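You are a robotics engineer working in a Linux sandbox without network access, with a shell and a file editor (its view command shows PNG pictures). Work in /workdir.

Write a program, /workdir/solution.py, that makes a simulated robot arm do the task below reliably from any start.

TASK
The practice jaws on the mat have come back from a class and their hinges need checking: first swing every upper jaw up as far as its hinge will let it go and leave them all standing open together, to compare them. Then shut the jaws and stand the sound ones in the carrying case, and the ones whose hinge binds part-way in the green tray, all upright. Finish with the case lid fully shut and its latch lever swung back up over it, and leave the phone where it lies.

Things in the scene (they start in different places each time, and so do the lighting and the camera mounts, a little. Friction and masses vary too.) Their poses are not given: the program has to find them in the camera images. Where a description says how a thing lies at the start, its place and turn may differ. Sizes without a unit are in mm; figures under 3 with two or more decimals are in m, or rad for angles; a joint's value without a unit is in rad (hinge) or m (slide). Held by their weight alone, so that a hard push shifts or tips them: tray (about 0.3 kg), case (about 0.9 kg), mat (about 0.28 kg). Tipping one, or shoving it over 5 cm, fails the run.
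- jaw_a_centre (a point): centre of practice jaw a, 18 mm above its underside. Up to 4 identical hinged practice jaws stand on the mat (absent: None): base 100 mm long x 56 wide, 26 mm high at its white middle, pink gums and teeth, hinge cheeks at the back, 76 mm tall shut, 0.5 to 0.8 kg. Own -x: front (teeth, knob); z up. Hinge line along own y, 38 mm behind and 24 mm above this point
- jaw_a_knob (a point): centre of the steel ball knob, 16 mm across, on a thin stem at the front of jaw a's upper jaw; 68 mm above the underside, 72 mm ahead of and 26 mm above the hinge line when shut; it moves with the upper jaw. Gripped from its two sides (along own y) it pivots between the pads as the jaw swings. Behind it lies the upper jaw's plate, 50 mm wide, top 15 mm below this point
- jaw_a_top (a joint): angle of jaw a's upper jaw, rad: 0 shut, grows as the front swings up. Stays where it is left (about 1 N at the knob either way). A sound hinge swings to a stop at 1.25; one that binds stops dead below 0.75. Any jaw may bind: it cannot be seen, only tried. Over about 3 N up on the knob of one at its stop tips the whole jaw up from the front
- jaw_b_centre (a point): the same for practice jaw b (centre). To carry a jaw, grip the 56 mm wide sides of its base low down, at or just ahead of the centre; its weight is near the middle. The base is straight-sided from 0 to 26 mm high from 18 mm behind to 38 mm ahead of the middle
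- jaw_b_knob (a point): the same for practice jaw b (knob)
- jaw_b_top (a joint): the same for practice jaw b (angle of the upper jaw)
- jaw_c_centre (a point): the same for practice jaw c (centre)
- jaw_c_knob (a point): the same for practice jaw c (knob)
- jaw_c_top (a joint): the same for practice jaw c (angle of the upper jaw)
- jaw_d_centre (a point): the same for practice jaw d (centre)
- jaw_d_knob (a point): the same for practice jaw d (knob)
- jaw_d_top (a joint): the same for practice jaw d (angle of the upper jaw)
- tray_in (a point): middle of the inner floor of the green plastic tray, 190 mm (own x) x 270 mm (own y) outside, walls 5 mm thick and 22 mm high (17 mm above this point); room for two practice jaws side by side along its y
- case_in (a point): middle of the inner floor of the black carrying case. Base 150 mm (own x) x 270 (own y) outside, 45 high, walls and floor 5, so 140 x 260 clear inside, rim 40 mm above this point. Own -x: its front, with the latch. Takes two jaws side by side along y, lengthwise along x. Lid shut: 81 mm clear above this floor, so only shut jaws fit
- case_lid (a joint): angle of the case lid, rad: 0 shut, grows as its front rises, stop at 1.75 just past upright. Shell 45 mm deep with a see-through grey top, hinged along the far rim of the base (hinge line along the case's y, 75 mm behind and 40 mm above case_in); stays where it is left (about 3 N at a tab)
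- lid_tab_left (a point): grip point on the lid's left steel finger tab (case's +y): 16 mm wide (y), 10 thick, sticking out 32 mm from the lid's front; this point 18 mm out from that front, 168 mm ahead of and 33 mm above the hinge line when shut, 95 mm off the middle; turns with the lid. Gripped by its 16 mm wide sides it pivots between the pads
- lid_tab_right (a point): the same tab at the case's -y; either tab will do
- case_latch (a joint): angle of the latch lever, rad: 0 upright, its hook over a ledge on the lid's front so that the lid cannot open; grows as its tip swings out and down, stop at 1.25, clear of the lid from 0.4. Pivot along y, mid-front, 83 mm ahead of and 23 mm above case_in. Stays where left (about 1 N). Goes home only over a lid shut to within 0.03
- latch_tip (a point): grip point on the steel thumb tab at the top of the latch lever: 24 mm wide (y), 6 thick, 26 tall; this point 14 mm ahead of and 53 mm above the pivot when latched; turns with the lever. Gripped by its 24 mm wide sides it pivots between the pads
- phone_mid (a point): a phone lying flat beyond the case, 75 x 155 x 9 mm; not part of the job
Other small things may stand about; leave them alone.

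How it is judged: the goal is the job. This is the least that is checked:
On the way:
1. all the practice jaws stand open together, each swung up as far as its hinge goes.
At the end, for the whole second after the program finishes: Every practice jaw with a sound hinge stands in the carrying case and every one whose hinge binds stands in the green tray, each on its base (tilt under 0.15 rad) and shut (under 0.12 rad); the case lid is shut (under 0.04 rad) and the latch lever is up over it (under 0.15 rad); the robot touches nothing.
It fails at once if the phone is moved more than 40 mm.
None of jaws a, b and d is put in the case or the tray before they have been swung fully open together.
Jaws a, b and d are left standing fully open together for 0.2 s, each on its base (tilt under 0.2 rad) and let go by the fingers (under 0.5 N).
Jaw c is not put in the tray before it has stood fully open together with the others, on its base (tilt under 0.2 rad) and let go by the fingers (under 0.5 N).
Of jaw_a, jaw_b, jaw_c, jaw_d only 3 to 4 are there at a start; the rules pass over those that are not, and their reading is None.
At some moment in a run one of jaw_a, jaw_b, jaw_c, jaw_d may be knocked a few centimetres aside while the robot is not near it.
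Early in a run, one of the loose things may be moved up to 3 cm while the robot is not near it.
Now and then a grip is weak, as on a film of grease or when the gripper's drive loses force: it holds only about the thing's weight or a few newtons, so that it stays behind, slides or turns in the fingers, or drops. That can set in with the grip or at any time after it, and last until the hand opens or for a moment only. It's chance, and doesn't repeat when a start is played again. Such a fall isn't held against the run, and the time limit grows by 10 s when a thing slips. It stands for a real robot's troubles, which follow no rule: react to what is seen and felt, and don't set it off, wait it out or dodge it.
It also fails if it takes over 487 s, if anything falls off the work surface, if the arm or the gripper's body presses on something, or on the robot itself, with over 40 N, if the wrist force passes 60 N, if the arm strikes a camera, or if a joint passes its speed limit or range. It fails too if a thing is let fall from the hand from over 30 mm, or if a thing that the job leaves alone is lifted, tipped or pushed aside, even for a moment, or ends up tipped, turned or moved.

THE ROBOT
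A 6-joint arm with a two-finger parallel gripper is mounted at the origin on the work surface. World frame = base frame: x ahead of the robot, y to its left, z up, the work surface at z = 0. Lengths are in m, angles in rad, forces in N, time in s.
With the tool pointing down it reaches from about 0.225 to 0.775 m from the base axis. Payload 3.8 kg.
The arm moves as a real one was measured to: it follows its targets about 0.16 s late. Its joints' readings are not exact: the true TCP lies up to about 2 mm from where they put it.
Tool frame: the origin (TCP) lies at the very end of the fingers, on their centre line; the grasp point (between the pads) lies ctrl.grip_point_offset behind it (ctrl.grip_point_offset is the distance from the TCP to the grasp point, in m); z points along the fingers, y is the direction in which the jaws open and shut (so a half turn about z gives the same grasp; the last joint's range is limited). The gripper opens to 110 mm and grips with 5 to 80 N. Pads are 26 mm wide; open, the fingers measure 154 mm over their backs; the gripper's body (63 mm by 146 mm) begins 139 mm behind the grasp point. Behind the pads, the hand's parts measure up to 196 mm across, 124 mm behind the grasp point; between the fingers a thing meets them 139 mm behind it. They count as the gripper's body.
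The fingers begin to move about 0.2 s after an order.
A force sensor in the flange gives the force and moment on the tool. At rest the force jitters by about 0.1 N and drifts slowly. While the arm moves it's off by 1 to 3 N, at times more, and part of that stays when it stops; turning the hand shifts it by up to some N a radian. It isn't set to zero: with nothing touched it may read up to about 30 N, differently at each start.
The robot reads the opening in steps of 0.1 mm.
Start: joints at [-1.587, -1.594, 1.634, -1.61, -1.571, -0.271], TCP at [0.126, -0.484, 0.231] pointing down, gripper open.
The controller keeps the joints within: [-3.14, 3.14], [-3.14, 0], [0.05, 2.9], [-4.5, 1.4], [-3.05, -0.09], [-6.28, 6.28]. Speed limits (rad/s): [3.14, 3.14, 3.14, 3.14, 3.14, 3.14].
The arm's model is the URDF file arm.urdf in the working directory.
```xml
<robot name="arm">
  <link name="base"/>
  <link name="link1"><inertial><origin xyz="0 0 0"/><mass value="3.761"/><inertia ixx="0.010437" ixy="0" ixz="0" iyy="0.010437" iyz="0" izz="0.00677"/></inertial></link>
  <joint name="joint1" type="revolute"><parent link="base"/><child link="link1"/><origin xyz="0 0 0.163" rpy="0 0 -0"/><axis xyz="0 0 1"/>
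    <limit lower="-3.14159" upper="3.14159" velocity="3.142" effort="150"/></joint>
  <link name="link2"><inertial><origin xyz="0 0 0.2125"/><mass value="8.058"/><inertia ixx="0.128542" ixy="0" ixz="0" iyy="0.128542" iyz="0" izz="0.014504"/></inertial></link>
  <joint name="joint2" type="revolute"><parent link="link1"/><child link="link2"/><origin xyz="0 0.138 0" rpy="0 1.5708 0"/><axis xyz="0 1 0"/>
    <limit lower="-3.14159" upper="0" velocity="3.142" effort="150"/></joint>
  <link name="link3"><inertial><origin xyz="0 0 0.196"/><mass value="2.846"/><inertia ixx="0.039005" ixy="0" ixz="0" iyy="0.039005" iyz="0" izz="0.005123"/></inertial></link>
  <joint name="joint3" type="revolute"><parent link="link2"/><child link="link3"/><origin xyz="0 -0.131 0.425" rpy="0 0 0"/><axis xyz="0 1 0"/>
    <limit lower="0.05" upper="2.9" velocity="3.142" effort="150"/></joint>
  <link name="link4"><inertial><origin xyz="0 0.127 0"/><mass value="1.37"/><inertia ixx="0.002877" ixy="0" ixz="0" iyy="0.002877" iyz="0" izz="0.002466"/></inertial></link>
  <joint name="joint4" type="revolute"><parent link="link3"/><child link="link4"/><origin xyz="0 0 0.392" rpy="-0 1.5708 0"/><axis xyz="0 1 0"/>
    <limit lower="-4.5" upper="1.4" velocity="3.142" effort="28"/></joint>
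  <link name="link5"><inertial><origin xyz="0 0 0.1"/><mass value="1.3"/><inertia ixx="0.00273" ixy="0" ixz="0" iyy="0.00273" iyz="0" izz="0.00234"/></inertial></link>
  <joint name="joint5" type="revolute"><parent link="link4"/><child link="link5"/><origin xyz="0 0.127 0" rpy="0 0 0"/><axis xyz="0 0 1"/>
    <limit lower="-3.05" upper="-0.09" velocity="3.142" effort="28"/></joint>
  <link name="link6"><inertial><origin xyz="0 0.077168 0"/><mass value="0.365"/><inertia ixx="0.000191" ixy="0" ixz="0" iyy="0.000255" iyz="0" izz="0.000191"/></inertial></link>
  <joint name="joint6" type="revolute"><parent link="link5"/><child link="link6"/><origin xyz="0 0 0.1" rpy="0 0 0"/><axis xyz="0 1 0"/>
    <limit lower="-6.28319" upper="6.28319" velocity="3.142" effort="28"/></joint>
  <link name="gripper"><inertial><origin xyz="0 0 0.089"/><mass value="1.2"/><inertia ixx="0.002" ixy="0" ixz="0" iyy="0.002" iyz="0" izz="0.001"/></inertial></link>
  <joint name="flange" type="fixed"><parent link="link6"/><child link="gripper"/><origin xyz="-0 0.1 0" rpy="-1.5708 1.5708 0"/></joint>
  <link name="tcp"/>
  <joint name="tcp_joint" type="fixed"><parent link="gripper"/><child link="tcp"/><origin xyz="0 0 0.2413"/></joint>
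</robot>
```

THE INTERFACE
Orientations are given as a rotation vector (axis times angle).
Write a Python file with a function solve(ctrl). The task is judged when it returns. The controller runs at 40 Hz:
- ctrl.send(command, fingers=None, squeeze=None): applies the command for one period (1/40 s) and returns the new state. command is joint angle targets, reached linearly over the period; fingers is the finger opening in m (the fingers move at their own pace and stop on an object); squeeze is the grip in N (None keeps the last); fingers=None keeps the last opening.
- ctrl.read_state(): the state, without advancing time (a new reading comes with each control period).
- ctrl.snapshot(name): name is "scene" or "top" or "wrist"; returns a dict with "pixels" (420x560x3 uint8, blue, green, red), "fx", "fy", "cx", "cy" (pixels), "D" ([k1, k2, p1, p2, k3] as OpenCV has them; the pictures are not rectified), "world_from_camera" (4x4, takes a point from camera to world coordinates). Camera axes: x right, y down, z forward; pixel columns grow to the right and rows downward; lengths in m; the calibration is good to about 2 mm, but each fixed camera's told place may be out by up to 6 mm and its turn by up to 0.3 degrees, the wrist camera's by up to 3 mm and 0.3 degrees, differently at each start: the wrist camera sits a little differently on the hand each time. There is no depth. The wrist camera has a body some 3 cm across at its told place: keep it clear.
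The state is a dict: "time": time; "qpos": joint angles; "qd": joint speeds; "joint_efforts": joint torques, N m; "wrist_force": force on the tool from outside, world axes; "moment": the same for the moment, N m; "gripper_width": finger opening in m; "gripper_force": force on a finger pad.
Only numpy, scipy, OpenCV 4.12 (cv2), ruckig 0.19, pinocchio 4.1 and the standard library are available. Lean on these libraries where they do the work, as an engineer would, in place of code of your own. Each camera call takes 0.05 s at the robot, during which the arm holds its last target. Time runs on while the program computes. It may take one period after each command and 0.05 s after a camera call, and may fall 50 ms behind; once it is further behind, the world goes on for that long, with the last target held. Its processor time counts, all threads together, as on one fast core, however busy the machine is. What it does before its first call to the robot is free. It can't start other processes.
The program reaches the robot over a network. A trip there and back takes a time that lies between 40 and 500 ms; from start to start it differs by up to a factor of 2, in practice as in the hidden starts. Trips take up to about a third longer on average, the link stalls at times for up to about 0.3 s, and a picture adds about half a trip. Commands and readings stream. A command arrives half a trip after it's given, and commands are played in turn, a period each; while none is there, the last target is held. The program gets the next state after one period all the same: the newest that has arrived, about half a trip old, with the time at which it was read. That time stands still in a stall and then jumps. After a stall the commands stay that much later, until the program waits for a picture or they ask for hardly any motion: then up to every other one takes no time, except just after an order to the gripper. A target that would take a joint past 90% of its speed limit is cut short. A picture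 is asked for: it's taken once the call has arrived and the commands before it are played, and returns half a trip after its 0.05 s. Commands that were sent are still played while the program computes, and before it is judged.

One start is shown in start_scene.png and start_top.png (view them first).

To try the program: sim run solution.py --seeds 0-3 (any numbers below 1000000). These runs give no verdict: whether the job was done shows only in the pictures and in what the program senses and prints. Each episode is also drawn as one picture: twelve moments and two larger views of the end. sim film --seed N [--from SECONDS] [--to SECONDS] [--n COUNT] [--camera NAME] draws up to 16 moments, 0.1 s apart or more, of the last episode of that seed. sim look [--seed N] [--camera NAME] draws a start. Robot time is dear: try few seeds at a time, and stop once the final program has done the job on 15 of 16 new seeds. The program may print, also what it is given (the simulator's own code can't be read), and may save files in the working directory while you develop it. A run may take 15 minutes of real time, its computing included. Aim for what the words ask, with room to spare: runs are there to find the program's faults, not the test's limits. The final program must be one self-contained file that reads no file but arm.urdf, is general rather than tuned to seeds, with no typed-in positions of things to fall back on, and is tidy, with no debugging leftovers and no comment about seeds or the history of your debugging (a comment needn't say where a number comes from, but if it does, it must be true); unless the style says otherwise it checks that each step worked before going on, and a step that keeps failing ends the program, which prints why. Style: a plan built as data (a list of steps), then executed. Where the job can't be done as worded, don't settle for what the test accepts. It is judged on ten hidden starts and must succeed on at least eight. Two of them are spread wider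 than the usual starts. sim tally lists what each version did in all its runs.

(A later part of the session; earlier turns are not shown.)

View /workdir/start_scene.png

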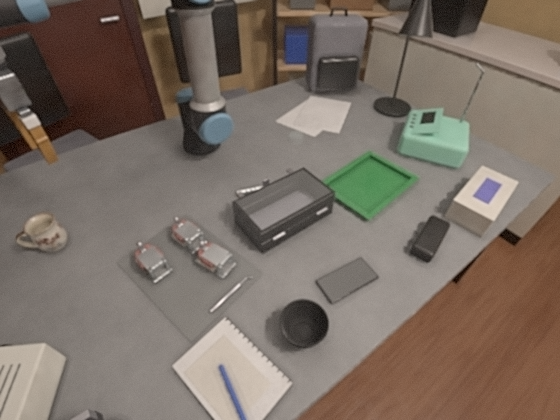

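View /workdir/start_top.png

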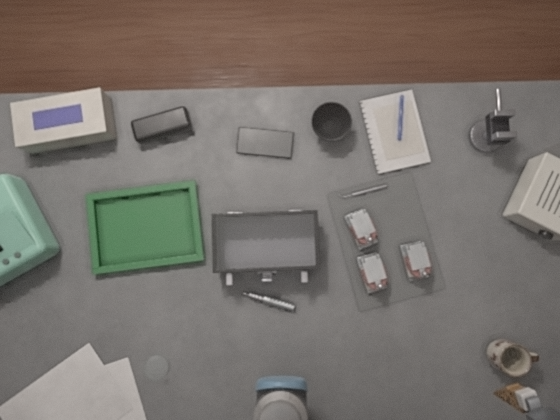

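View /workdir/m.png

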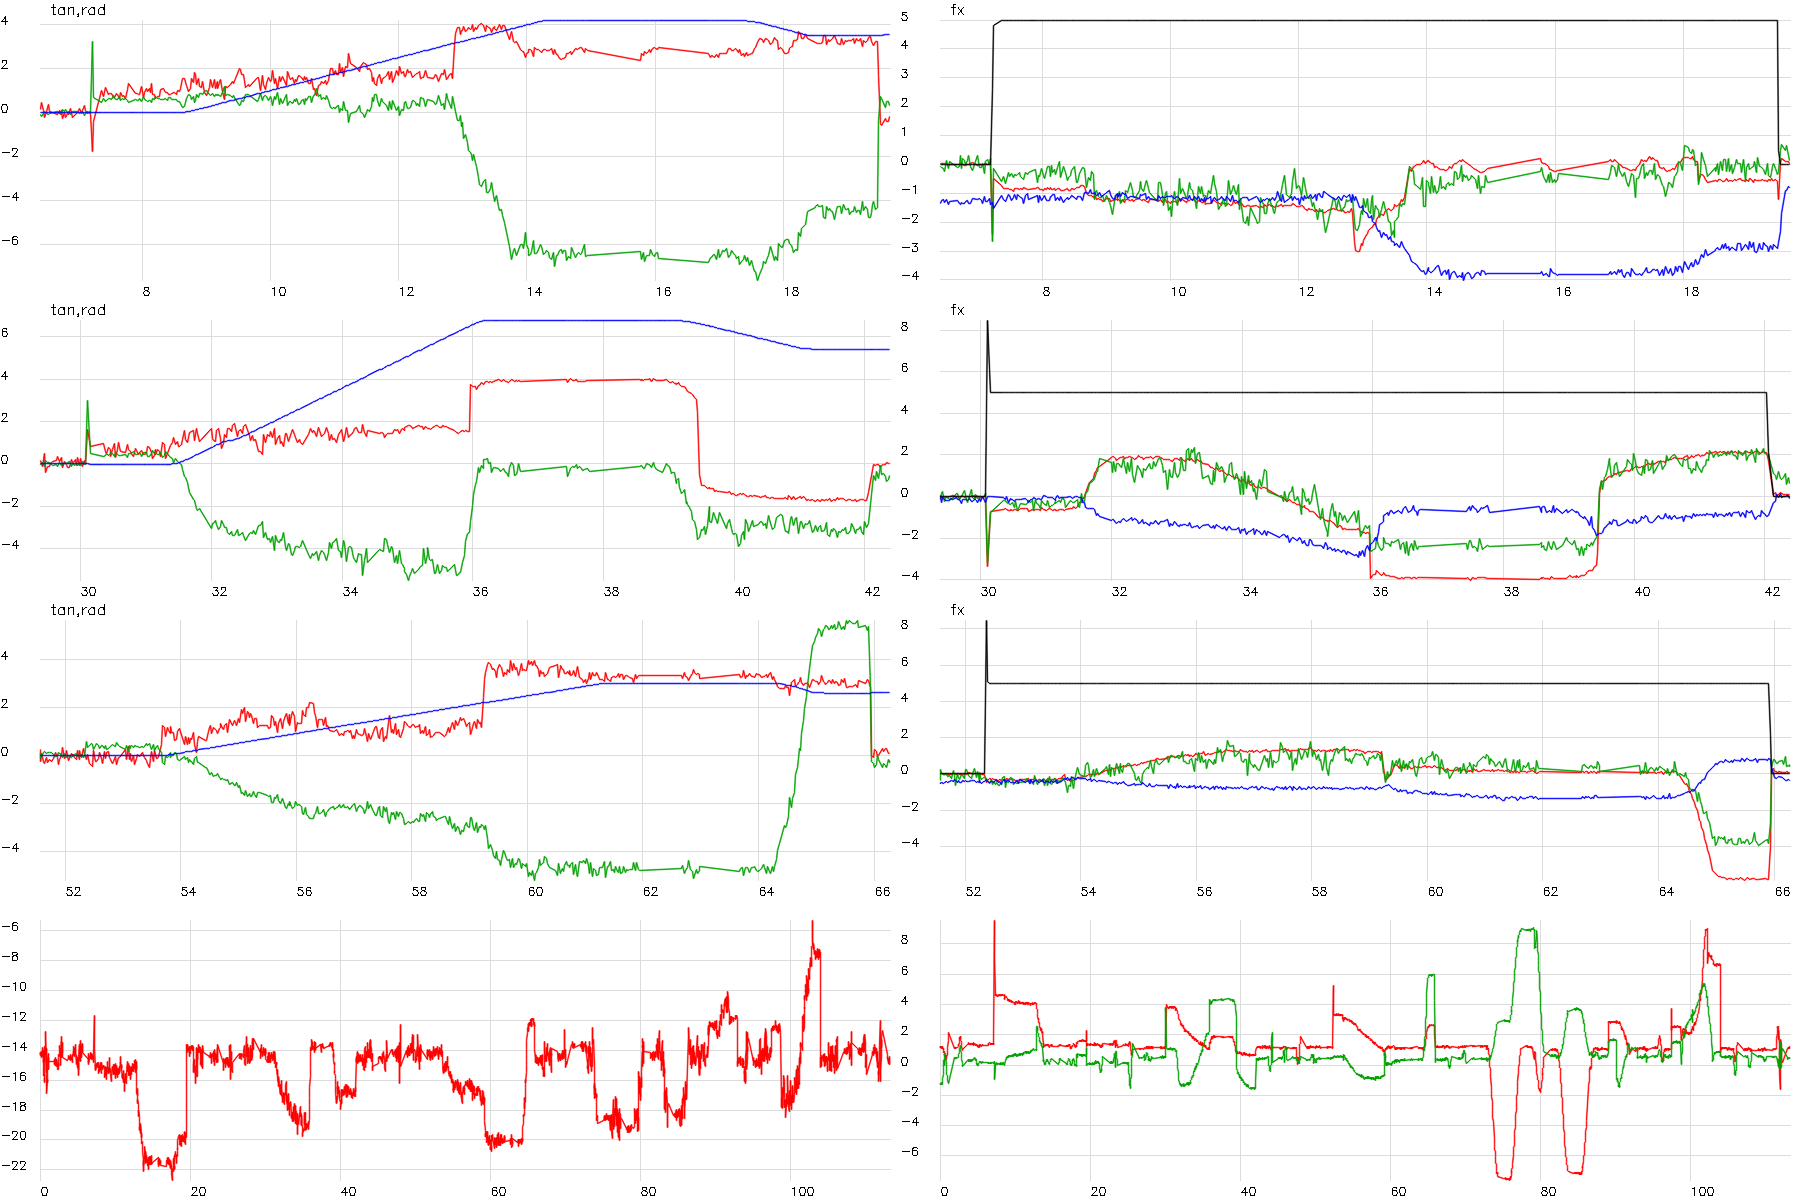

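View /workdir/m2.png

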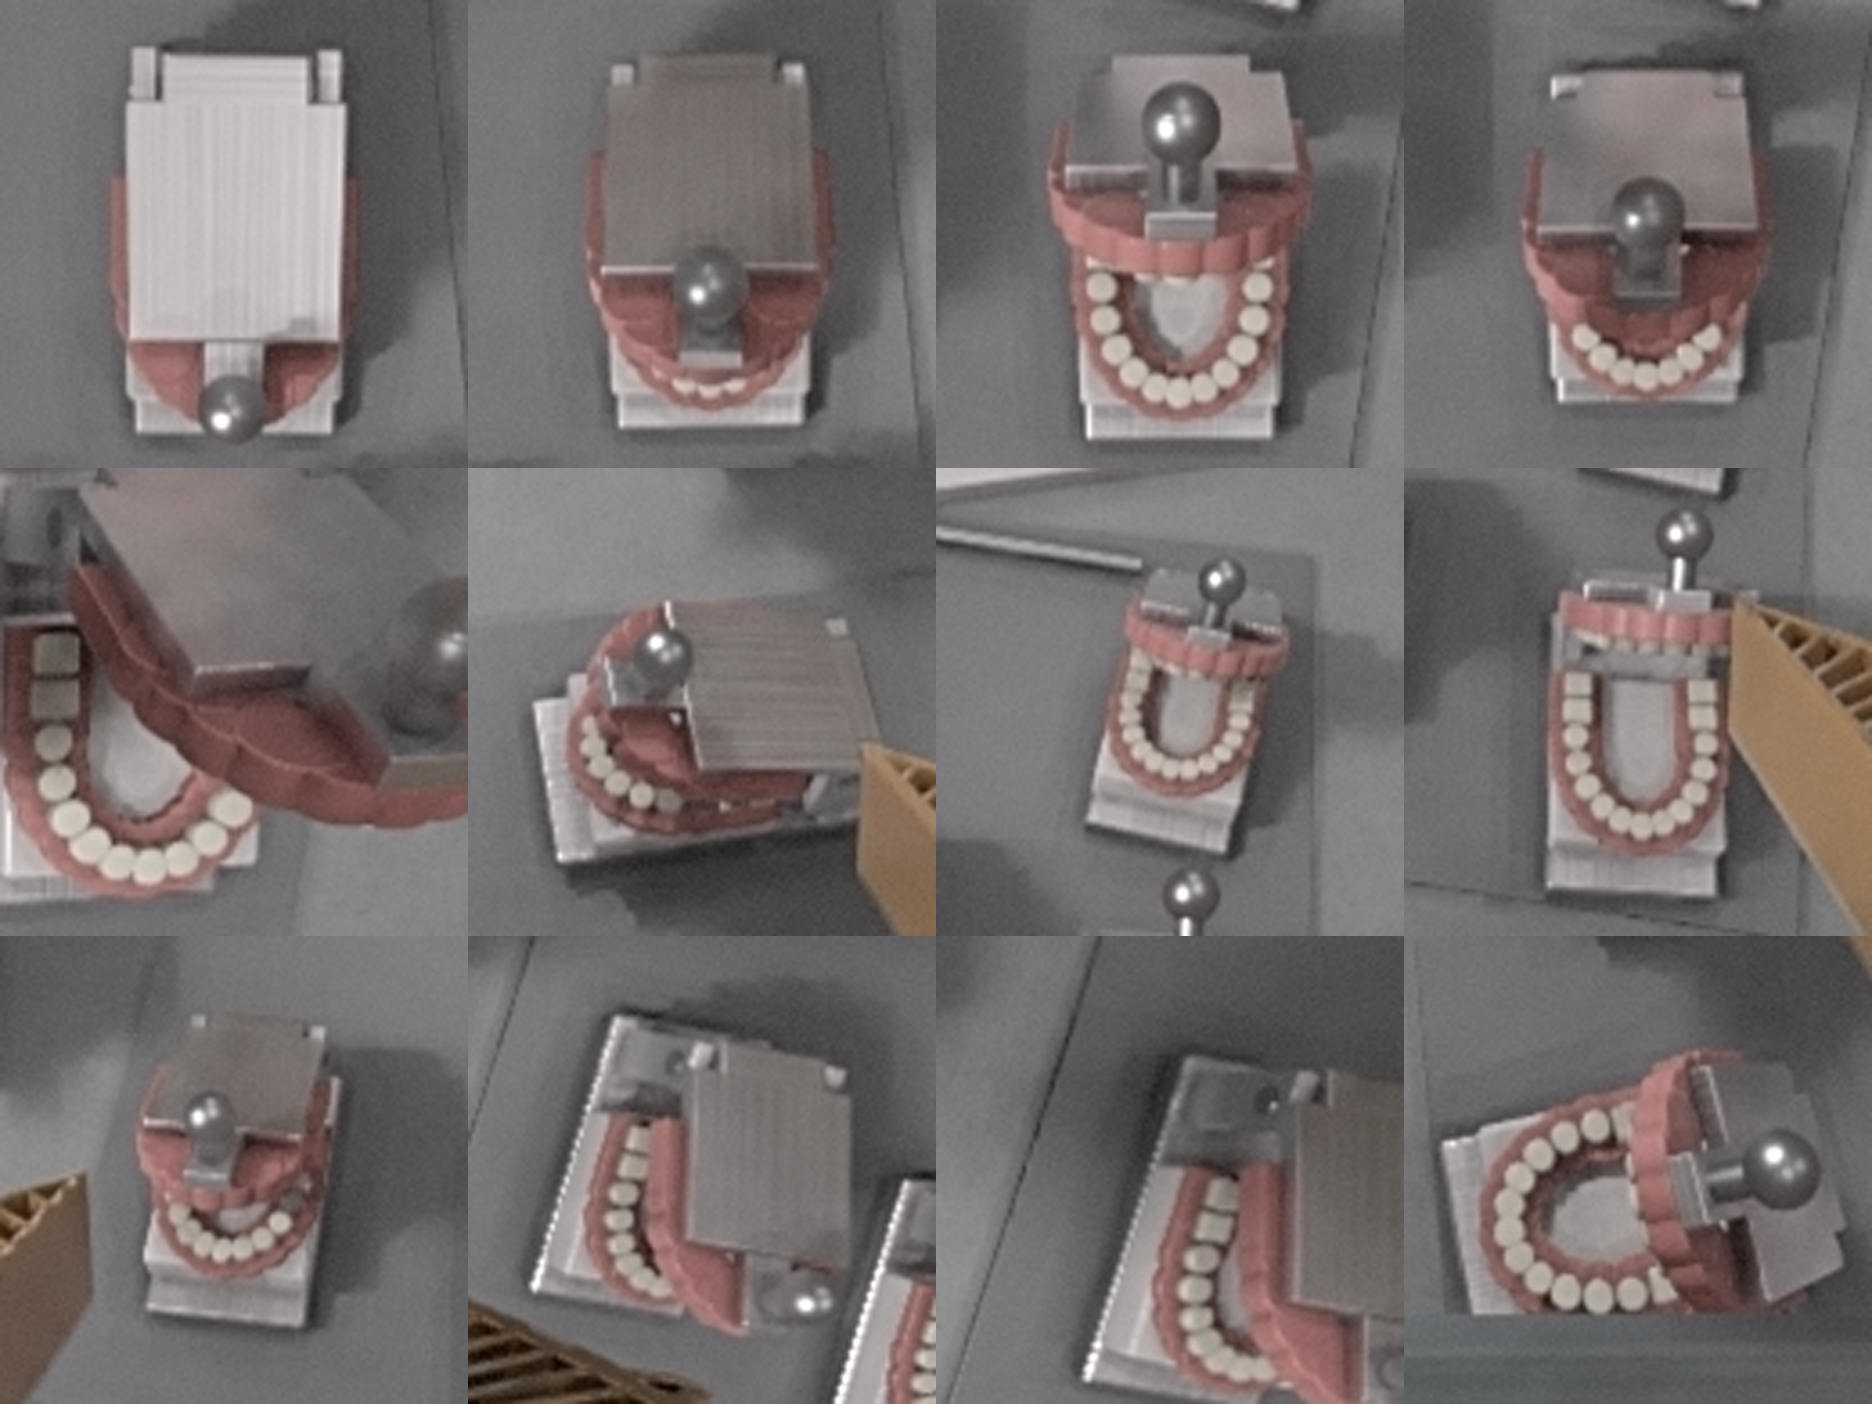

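```bash
cd /workdir; cat > dev/p1_vision.py <<'E'
"""Check the hinges of the practice jaws, sort the jaws into the case and the tray, and latch the case.

The top camera finds things roughly.  Before each grip the wrist camera fits a small solid model to the
thing, and the wrist's force sensor feels the hinge stops.  make_plan() lists the steps, solve() runs them.
Lengths are in m, except in the models' shapes, which are written in mm.
"""
from collections import deque, namedtuple
from dataclasses import dataclass

import cv2
import numpy as np
import pinocchio as pin
from ruckig import InputParameter, Ruckig, Trajectory
from scipy.spatial.transform import Rotation

cv2.setNumThreads(1)

MM = 1e-3
UP = np.array([0.0, 0.0, 1.0])


class StepFailed(Exception):
    """A step did not do what it should; it may be tried again."""


# ------------------------------------------------------------------ shapes of the things

def rot_y(angle):
    c, s = np.cos(angle), np.sin(angle)
    return np.array([[c, 0, s], [0, 1, 0], [-s, 0, c]])


def rot_z(angle):
    c, s = np.cos(angle), np.sin(angle)
    return np.array([[c, -s, 0], [s, c, 0], [0, 0, 1]])


def wrap(angle):
    return (angle + np.pi) % (2 * np.pi) - np.pi


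# A thing's pose is the array [x, y, z, yaw, first hinge, second hinge]; z is the height of its underside.
X, Y, Z, YAW, TOP, LATCH = range(6)
LID = TOP


@dataclass(frozen=True)
class Hinge:
    """A part that swings about a line along its thing's y axis, and the handle by which it is gripped."""
    index: int       # place of its angle in a pose
    sense: int       # +1 if the angle grows with a turn about +y
    pivot: tuple     # (x, z) in the thing's frame, mm
    handle: tuple    # (x, y, z) in the thing's frame at angle 0, mm
    width: float     # of the handle, m

    def swing(self, points, angle):
        pivot = np.array([self.pivot[0], 0, self.pivot[1]]) * MM
        return (points - pivot) @ rot_y(self.sense * angle).T + pivot

    def handle_at(self, pose, angle):
        return to_world(pose, self.swing(np.array(self.handle) * MM, angle))

    def axes_at(self, pose, angle):
        """World directions, at the handle, of growing angle and of growing distance from the pivot."""
        arm = np.array([self.handle[0] - self.pivot[0], 0, self.handle[2] - self.pivot[1]], float)
        outward = rot_z(pose[YAW]) @ rot_y(self.sense * angle) @ arm / np.linalg.norm(arm)
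        return self.sense * np.cross(rot_z(pose[YAW])[:, 1], outward), outward


def to_world(pose, points, hinge=None):
    if hinge is not None:
        points = hinge.swing(points, pose[hinge.index])
    return points @ rot_z(pose[YAW]).T + pose[:3]


def to_own(pose, points, hinge=None):
    points = (points - pose[:3]) @ rot_z(pose[YAW])
    return points if hinge is None else hinge.swing(points, -pose[hinge.index])


class Prism:
    """A convex upright prism.  `shade` is its value in a colour template; `edges` says which rims show."""

    def __init__(self, outline, z0, z1, hinge=None, shade=0.0, edges="top", solid=True, weight=1.0):
        outline = np.array(outline, float) * MM
        self.hinge, self.shade, self.solid, self.weight = hinge, shade, solid, weight
        rims = {name: np.c_[outline, np.full(len(outline), z * MM)] for name, z in (("top", z1), ("bottom", z0))}
        self.corners = np.vstack(list(rims.values()))
        sides = np.roll(outline, -1, axis=0) - outline
        normals = np.c_[sides[:, 1], -sides[:, 0], np.zeros(len(sides))] / np.linalg.norm(sides, axis=1)[:, None]
        self.normals = np.vstack([normals, UP, -UP])
        self.offsets = (self.corners @ self.normals.T).max(axis=0)
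        self.lines = [(a, b) for name in edges.split() for a, b in zip(rims[name], np.roll(rims[name], -1, axis=0))]

    def hides(self, points, eye):
        """Which of the points (own frame) this prism hides from the eye."""
        inside = self.offsets - 0.3 * MM - points @ self.normals.T
        rate = (eye - points) @ self.normals.T
        rate[np.abs(rate) < 1e-9] = 1e-9
        crossing = inside / rate
        enter = np.where(rate < 0, crossing, 0).max(axis=1)
        return enter < np.where(rate > 0, crossing, 1).min(axis=1)


def rectangle(x0, x1, y0, y1):
    return [(x0, y0), (x1, y0), (x1, y1), (x0, y1)]


def arch(front, middle, back, half_width):
    """Outline of a row of gums: straight from the back to the middle, then half an ellipse."""
    turn = np.linspace(0, np.pi, 11)
    curve = np.c_[middle - (middle - front) * np.sin(turn), half_width * np.cos(turn)]
    return [(back, half_width), *curve, (back, -half_width)]


def disc(x, radius):
    return [(x + radius * np.cos(a), radius * np.sin(a)) for a in np.arange(8) * np.pi / 4]


class Model:
    """Prisms, listed from the bottom up, and perhaps a ball (hinge, centre, radius)."""

    def __init__(self, prisms, spacing, ball=None):
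        self.prisms, self.ball = prisms, ball
        self.samples = []    # (prism, points on its rims, directions of the rims)
        for prism in prisms:
            points, directions = [], []
            for a, b in prism.lines:
                length = np.linalg.norm(b - a)
                count = max(1, round(length / (spacing * MM)))
                points += [a + (b - a) * (i + 0.5) / count for i in range(count)]
                directions += [(b - a) / length] * count
            if points:
                self.samples.append((prism, np.array(points), np.array(directions)))

    def edge_points(self, pose, eye):
        """World points on the model's edges, the edges' directions there, and their weights."""
        points = [to_world(pose, p, prism.hinge) for prism, p, _ in self.samples]
        ahead = [to_world(pose, p + d, prism.hinge) for prism, p, d in self.samples]
        weights = [np.full(len(p), prism.weight) for prism, p, _ in self.samples]
        if self.ball:
            hinge, centre, radius = self.ball
            centre = to_world(pose, np.array(centre) * MM, hinge)
            sight = (centre - eye) / np.linalg.norm(centre - eye)
            across = np.cross(sight, rot_z(pose[YAW])[:, 1])
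            turn = np.linspace(0, 2 * np.pi, 28, endpoint=False)[:, None]
            spokes = np.cos(turn) * across + np.sin(turn) * np.cross(sight, across)
            spokes /= np.linalg.norm(spokes, axis=1)[:, None]
            points.append(centre + radius * MM * spokes)
            ahead.append(points[-1] + np.cross(sight, spokes))
            weights.append(np.full(len(turn), 1.5))
        points = np.vstack(points)
        return points, np.vstack(ahead) - points, np.concatenate(weights)

    def hides(self, pose, points, eye):
        hidden = np.zeros(len(points), bool)
        for prism in self.prisms:
            if prism.solid:
                hidden |= prism.hides(to_own(pose, points, prism.hinge), to_own(pose, eye, prism.hinge))
        return hidden


JAW_HINGE = Hinge(TOP, +1, (38, 42), (-34, 0, 68), 0.016)
LID_HINGES = [Hinge(LID, +1, (75, 45), (-96, y, 78), 0.016) for y in (95, -95)]
LATCH_HINGE = Hinge(LATCH, -1, (-83, 28), (-99, 0, 81), 0.024)

JAW = Model([
    Prism(rectangle(-50, 50, -28, 28), 0, 6),
    Prism(rectangle(-38, 18, -28, 28), 6, 26),
    Prism(arch(-40, -10, 17, 27), 26, 32, shade=1),
    Prism(arch(-36, -10, 17, 23), 32, 36, shade=0.3, edges=""),
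    Prism(arch(-24, -10, 17, 11), 32, 36, edges=""),
    Prism(rectangle(30, 48, 19.5, 25), 6, 49, edges=""),
    Prism(rectangle(30, 48, -25, -19.5), 6, 49, edges=""),
    Prism(arch(-41, -10, 17, 30), 41, 49, JAW_HINGE, shade=1),
    Prism(rectangle(33, 46, -17, 17), 49, 53, JAW_HINGE, edges=""),
    Prism(rectangle(-20, 35, -25, 25), 49, 53, JAW_HINGE, weight=1.5),
    Prism(rectangle(-40, -18, -7, 7), 49, 53, JAW_HINGE),
    Prism(disc(-34, 6), 63, 73, JAW_HINGE, edges=""),
], spacing=3, ball=(JAW_HINGE, JAW_HINGE.handle, 8))

CASE = Model([
    Prism(rectangle(-75, 75, -135, 135), 0, 45, shade=1, solid=False),
    Prism(rectangle(-70, 70, -130, 130), 5, 45, shade=1, edges="", solid=False),
    Prism(rectangle(-75, 75, -135, 135), 45, 90, LID_HINGES[0], shade=1, edges="top bottom"),
    Prism(rectangle(-66, 66, -126, 126), 89, 90, LID_HINGES[0], shade=0.3, solid=False),
    Prism(rectangle(-107, -75, 87, 103), 73, 83, LID_HINGES[0], weight=2),
    Prism(rectangle(-107, -75, -103, -87), 73, 83, LID_HINGES[0], weight=2),
    Prism(rectangle(-100, -94, -12, 12), 68, 94, LATCH_HINGE, edges="top bottom", weight=2),
], spacing=4)

TRAY = Model([
    Prism(rectangle(-95, 95, -135, 135), 0, 22, shade=1),
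], spacing=6)


# ------------------------------------------------------------------ vision

class View:
    """One picture, its camera, and the searches that find a model in it."""

    def __init__(self, shot, blind=()):
        self.bgr = shot["pixels"].astype(np.float32)
        self.matrix = np.array([[shot["fx"], 0, shot["cx"]], [0, shot["fy"], shot["cy"]], [0, 0, 1]])
        self.distortion = np.array(shot["D"], float)
        self.rotation = np.array(shot["world_from_camera"])[:3, :3]
        self.eye = np.array(shot["world_from_camera"])[:3, 3]
        self.clear = np.ones(self.bgr.shape[:2], np.float32)    # 0 where the hand is in the way
        blue, green, red = cv2.split(cv2.GaussianBlur(self.bgr, (0, 0), 0.7))
        level = (blue + green + red) / 3 + 20
        self.channels = np.dstack([np.log(level), (red - green) / level])
        redness = (red - green - 1.5 * np.maximum(green - blue, 0)) / level
        greenness = (green - np.maximum(red, blue)) / level
        self.pink = np.clip((redness - np.median(redness) - 0.04) / 0.14, 0, 1)
        self.green = np.clip((greenness - 0.12) / 0.1, 0, 1)
        self.dark = np.clip(2.5 * (1 - level / np.median(level)), 0, 1)

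    def project(self, points):
        local = (points - self.eye) @ self.rotation
        flat = local[:, :2] / np.maximum(local[:, 2:], 0.01)
        r2 = np.minimum((flat ** 2).sum(axis=1, keepdims=True), 2.0)
        flat = flat * (1 + self.distortion[0] * r2 + self.distortion[1] * r2 ** 2)
        return flat * np.diag(self.matrix)[:2] + self.matrix[:2, 2]

    def on_plane(self, pixels, height):
        flat = cv2.undistortPoints(np.array(pixels, float).reshape(-1, 1, 2), self.matrix, self.distortion)[:, 0]
        rays = np.c_[flat, np.ones(len(flat))] @ self.rotation.T
        return self.eye + rays * (height - self.eye[2]) / rays[:, 2:]

    def match(self, model, colour, poses, reach, step=2):
        """Slide each pose's colour template up to `reach` over the colour map.  Returns (score, best pose)."""
        height = model.prisms[-1].corners[:, 2].mean() / 2 + poses[0][Z]
        anchor = np.array([[poses[0][X], poses[0][Y], height]])
        centre = self.project(anchor)[0]
        scale = self.matrix[0, 0] / ((anchor[0] - self.eye) @ self.rotation[:, 2]) / step
        outlines = [[(self.project(to_world(pose, p.corners, p.hinge)) - centre) / step for p in model.prisms]
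                    for pose in poses]
        half = int(max(np.abs(np.vstack(outline)).max() for outline in outlines)) + 3
        slide = int(reach * scale) + 1
        size = 2 * (half + slide) + 1
        warp = np.c_[step * np.eye(2), centre - step * (half + slide)]
        window = cv2.warpAffine(cv2.GaussianBlur(colour * self.clear, (0, 0), 0.5 * step), warp, (size, size),
                                flags=cv2.INTER_LINEAR | cv2.WARP_INVERSE_MAP)
        best = (-1.0, poses[0])
        for pose, outline in zip(poses, outlines):
            template, support = np.zeros((2, 2 * half + 1, 2 * half + 1), np.float32)
            for prism, corners in zip(model.prisms, outline):
                hull = cv2.convexHull(np.round((corners + half) * 16).astype(np.int32))
                cv2.fillConvexPoly(template, hull, prism.shade, shift=4)
                cv2.fillConvexPoly(support, hull, 1, shift=4)
            template = cv2.GaussianBlur(template, (0, 0), 0.7)
            support = cv2.dilate(support, np.ones((5, 5), np.uint8))
            overlap = cv2.matchTemplate(window, template, cv2.TM_CCORR)
            energy = cv2.matchTemplate(window ** 2, support, cv2.TM_CCORR) + (template ** 2).sum()
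            _, score, _, place = cv2.minMaxLoc(2 * overlap / energy)
            if score > best[0]:
                found = pose.copy()
                found[:2] = self.on_plane(centre + step * (np.array(place) - slide), height)[0, :2] \
                    + pose[:2] - anchor[0, :2]
                best = (score, found)
        return best

    def edge_profiles(self, model, pose, free, others, span):
        """For each visible edge point: edge strength along its normal, and how the pose moves it along that."""
        points, directions, weights = model.edge_points(pose, self.eye)
        pixels = self.project(points)
        along = self.project(points + MM * directions) - pixels
        normals = np.c_[-along[:, 1], along[:, 0]] / (np.linalg.norm(along, axis=1)[:, None] + 1e-9)
        seen = cv2.remap(self.clear, pixels[None].astype(np.float32), None, cv2.INTER_LINEAR)[0] > 0.99
        for other_model, other_pose in [(model, pose), *others]:
            seen &= ~other_model.hides(other_pose, points, self.eye)
        if seen.sum() < 20:
            raise StepFailed("the thing is out of sight")
        slopes = []
        for i in free:
            nudged = self.project(model.edge_points(pose + 1e-4 * np.eye(6)[i], self.eye)[0])
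            slopes.append(((nudged - pixels) * normals).sum(axis=1)[seen] / 1e-4)
        offsets = np.arange(-span - 0.5, span + 0.51, 0.25)
        line = (pixels[seen, None] + offsets[:, None] * normals[seen, None]).astype(np.float32)
        values = cv2.remap(self.channels, line, None, cv2.INTER_CUBIC, borderMode=cv2.BORDER_REPLICATE)
        contrast = np.linalg.norm(values[:, 4:] - values[:, :-4], axis=2)
        return contrast / (contrast + 0.08), np.array(slopes), weights[seen] / weights[seen].sum()

    def fit(self, model, pose, spread, others=(), span=9):
        """Move the model, by about `spread` (by pose index), so that its edges lie on the picture's edges.

        Returns (mean edge strength, pose).  `others` are (model, pose) pairs that may hide it.
        """
        rng = np.random.default_rng(0)
        pose, free, sigma = np.array(pose, float), list(spread), np.array(list(spread.values()))
        for radius in (2.5, 1.0, 0.5):
            strength, slopes, weights = self.edge_profiles(model, pose, free, others, span)
            rows = np.arange(len(weights)) * strength.shape[1]
            shape = np.linalg.inv((slopes * weights) @ slopes.T / radius ** 2 + np.diag(sigma ** -2.0))
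            root, move = np.linalg.cholesky(shape), np.zeros(len(free))
            for shrink in (1.0, 0.4, 0.15):
                trials = move + shrink * rng.standard_normal((700, len(free))) @ root.T
                trials[0] = move
                columns = np.clip(np.rint((trials @ slopes + span) * 4).astype(int), 0, strength.shape[1] - 1)
                scores = strength.ravel()[columns + rows] @ weights
                move = trials[np.argsort(scores)[-(1 if shrink > 0.2 else 12):]].mean(axis=0)
            pose[free] += move
        return scores.max(), pose


def variants(pose, **values):
    """All copies of a pose with the given yaws and hinge angles."""
    poses = [np.array(pose, float)]
    for name, options in values.items():
        index = {"yaw": YAW, "top": TOP, "latch": LATCH}[name]
        poses = [np.where(np.arange(6) == index, option, p) for p in poses for option in options]
    return poses
E
cat >> dev/vt.py <<'E'
def overlay(v,model,pose,half=65,f=4,others=(),at=None):
    P,_,_=model.edge_points(pose,v.eye);P=P[~model.hides(pose,P,v.eye)];uv=v.project(P)
    c=np.round((uv.min(0)+uv.max(0))/2 if at is None else at).astype(int)
    im=cv2.copyMakeBorder(v.bgr.astype('u1'),600,600,600,600,0)[c[1]+600-half:c[1]+600+half,c[0]+600-half:c[0]+600+half]
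    im=cv2.resize(im,None,fx=f,fy=f,interpolation=cv2.INTER_CUBIC)
    for p in uv:cv2.circle(im,tuple(np.round(((p-c+half+.5)*f-.5)*4).astype(int)),5,(0,255,0),-1,cv2.LINE_AA,2)
    return im
E
cat > dev/t1.py <<'E'
import sys,time;sys.path.insert(0,'dev')
from vt import *
from p1_vision import *
o,L=pickle.load(open('data/exp1.pkl','rb'))
J=[(.5633,-.392,-.28),(.4334,-.3714,-.03),(.458,-.2505,-.09)]
cases=[(0,0,0),(0,1,0),(0,2,0),(1,0,0),(7,1,0),(13,2,0),(5,0,.6),(6,0,.6),(21,0,.6),(11,1,1.1),(12,1,1.1),(13,1,1.1),(17,2,.4),(20,2,.4),(21,2,.4),(22,2,.4)]
ims=[]
for i,j,a in cases:
    t=time.time();v=View(o[i]);p=np.array([J[j][0],J[j][1],.003,J[j][2],0,0])
    s,p=v.match(JAW,v.pink,variants(p,yaw=p[3]+np.arange(-2,3)*.1,top=np.arange(0,1.3,.1)),.04);t1=time.time()
    e,q=v.fit(JAW,p,{X:.004,Y:.004,YAW:.08,TOP:.1});print(i,j,round(s,2),p,round(e,3),q,round(t1-t,3),round(time.time()-t1,3))
    ims.append(overlay(v,JAW,q,60,3.9))
cv2.imwrite('m.png',sheet(ims,4))
E
python3 dev/t1.py
```

View /workdir/m.png

```text
0 0 0.92 [ 0.5633 -0.3899  0.003  -0.28    0.1     0.    ] 0.573 [ 0.5629 -0.3912  0.003  -0.2956  0.0081  0.    ] 0.365 0.054
0 1 0.93 [ 0.4334 -0.3714  0.003  -0.03    0.      0.    ] 0.576 [ 0.4331 -0.3707  0.003  -0.046   0.0426  0.    ] 0.233 0.042
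0 2 0.92 [ 0.458  -0.2528  0.003  -0.09    0.1     0.    ] 0.582 [ 0.4574 -0.2518  0.003  -0.1225 -0.0388  0.    ] 0.198 0.045
1 0 0.94 [ 0.5638 -0.3903  0.003  -0.28    0.      0.    ] 0.568 [ 0.563  -0.3904  0.003  -0.2863 -0.0112  0.    ] 0.244 0.046
7 1 0.95 [ 0.4351 -0.3715  0.003  -0.03    0.      0.    ] 0.577 [ 0.4337 -0.3714  0.003  -0.0417  0.0185  0.    ] 0.24 0.042
13 2 0.94 [ 0.4578 -0.2523  0.003  -0.09    0.      0.    ] 0.575 [ 0.4574 -0.2525  0.003  -0.1165 -0.0112  0.    ] 0.276 0.048
5 0 0.92 [ 0.5628 -0.3939  0.003  -0.28    0.6     0.    ] 0.478 [ 0.5625 -0.3927  0.003  -0.2674  0.5992  0.    ] 0.298 0.069
6 0 0.92 [ 0.5672 -0.3931  0.003  -0.28    0.5     0.    ] 0.558 [ 0.5626 -0.3924  0.003  -0.2733  0.609   0.    ] 0.229 0.047
21 0 0.9 [ 0.5598 -0.3917  0.003  -0.28    0.6     0.    ] 0.485 [ 0.5641 -0.3933  0.003  -0.264   0.5837  0.    ] 0.274 0.056
11 1 0.86 [ 0.439  -0.3735  0.003  -0.03    1.1     0.    ] 0.48 [ 0.4403 -0.3734  0.003  -0.0431  1.0429  0.    ] 0.25 0.054
12 1 0.89 [ 0.4395 -0.3736  0.003  -0.03    1.1     0.    ] 0.502 [ 0.4404 -0.373   0.003  -0.0292  1.04    0.    ] 0.285 0.053
13 1 0.84 [ 0.4386 -0.3732  0.003  -0.03    1.1     0.    ] 0.479 [ 0.4398 -0.3733  0.003  -0.0379  1.0421  0.    ] 0.327 0.061
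17 2 0.93 [ 0.456  -0.2522  0.003  -0.09    0.4     0.    ] 0.545 [ 0.4555 -0.2521  0.003  -0.1174  0.3854  0.    ] 0.27 0.049
20 2 0.92 [ 0.4524 -0.2538  0.003  -0.09    0.5     0.    ] 0.48 [ 0.456  -0.253   0.003  -0.1187  0.3956  0.    ] 0.221 0.053
21 2 0.89 [ 0.4525 -0.2508  0.003  -0.09    0.4     0.    ] 0.486 [ 0.4564 -0.2512  0.003  -0.1222  0.3491  0.    ] 0.28 0.066
22 2 0.89 [ 0.4533 -0.2514  0.003  -0.19    0.5     0.    ] 0.483 [ 0.4543 -0.2523  0.003  -0.1033  0.3616  0.    ] 0.291 0.05
```

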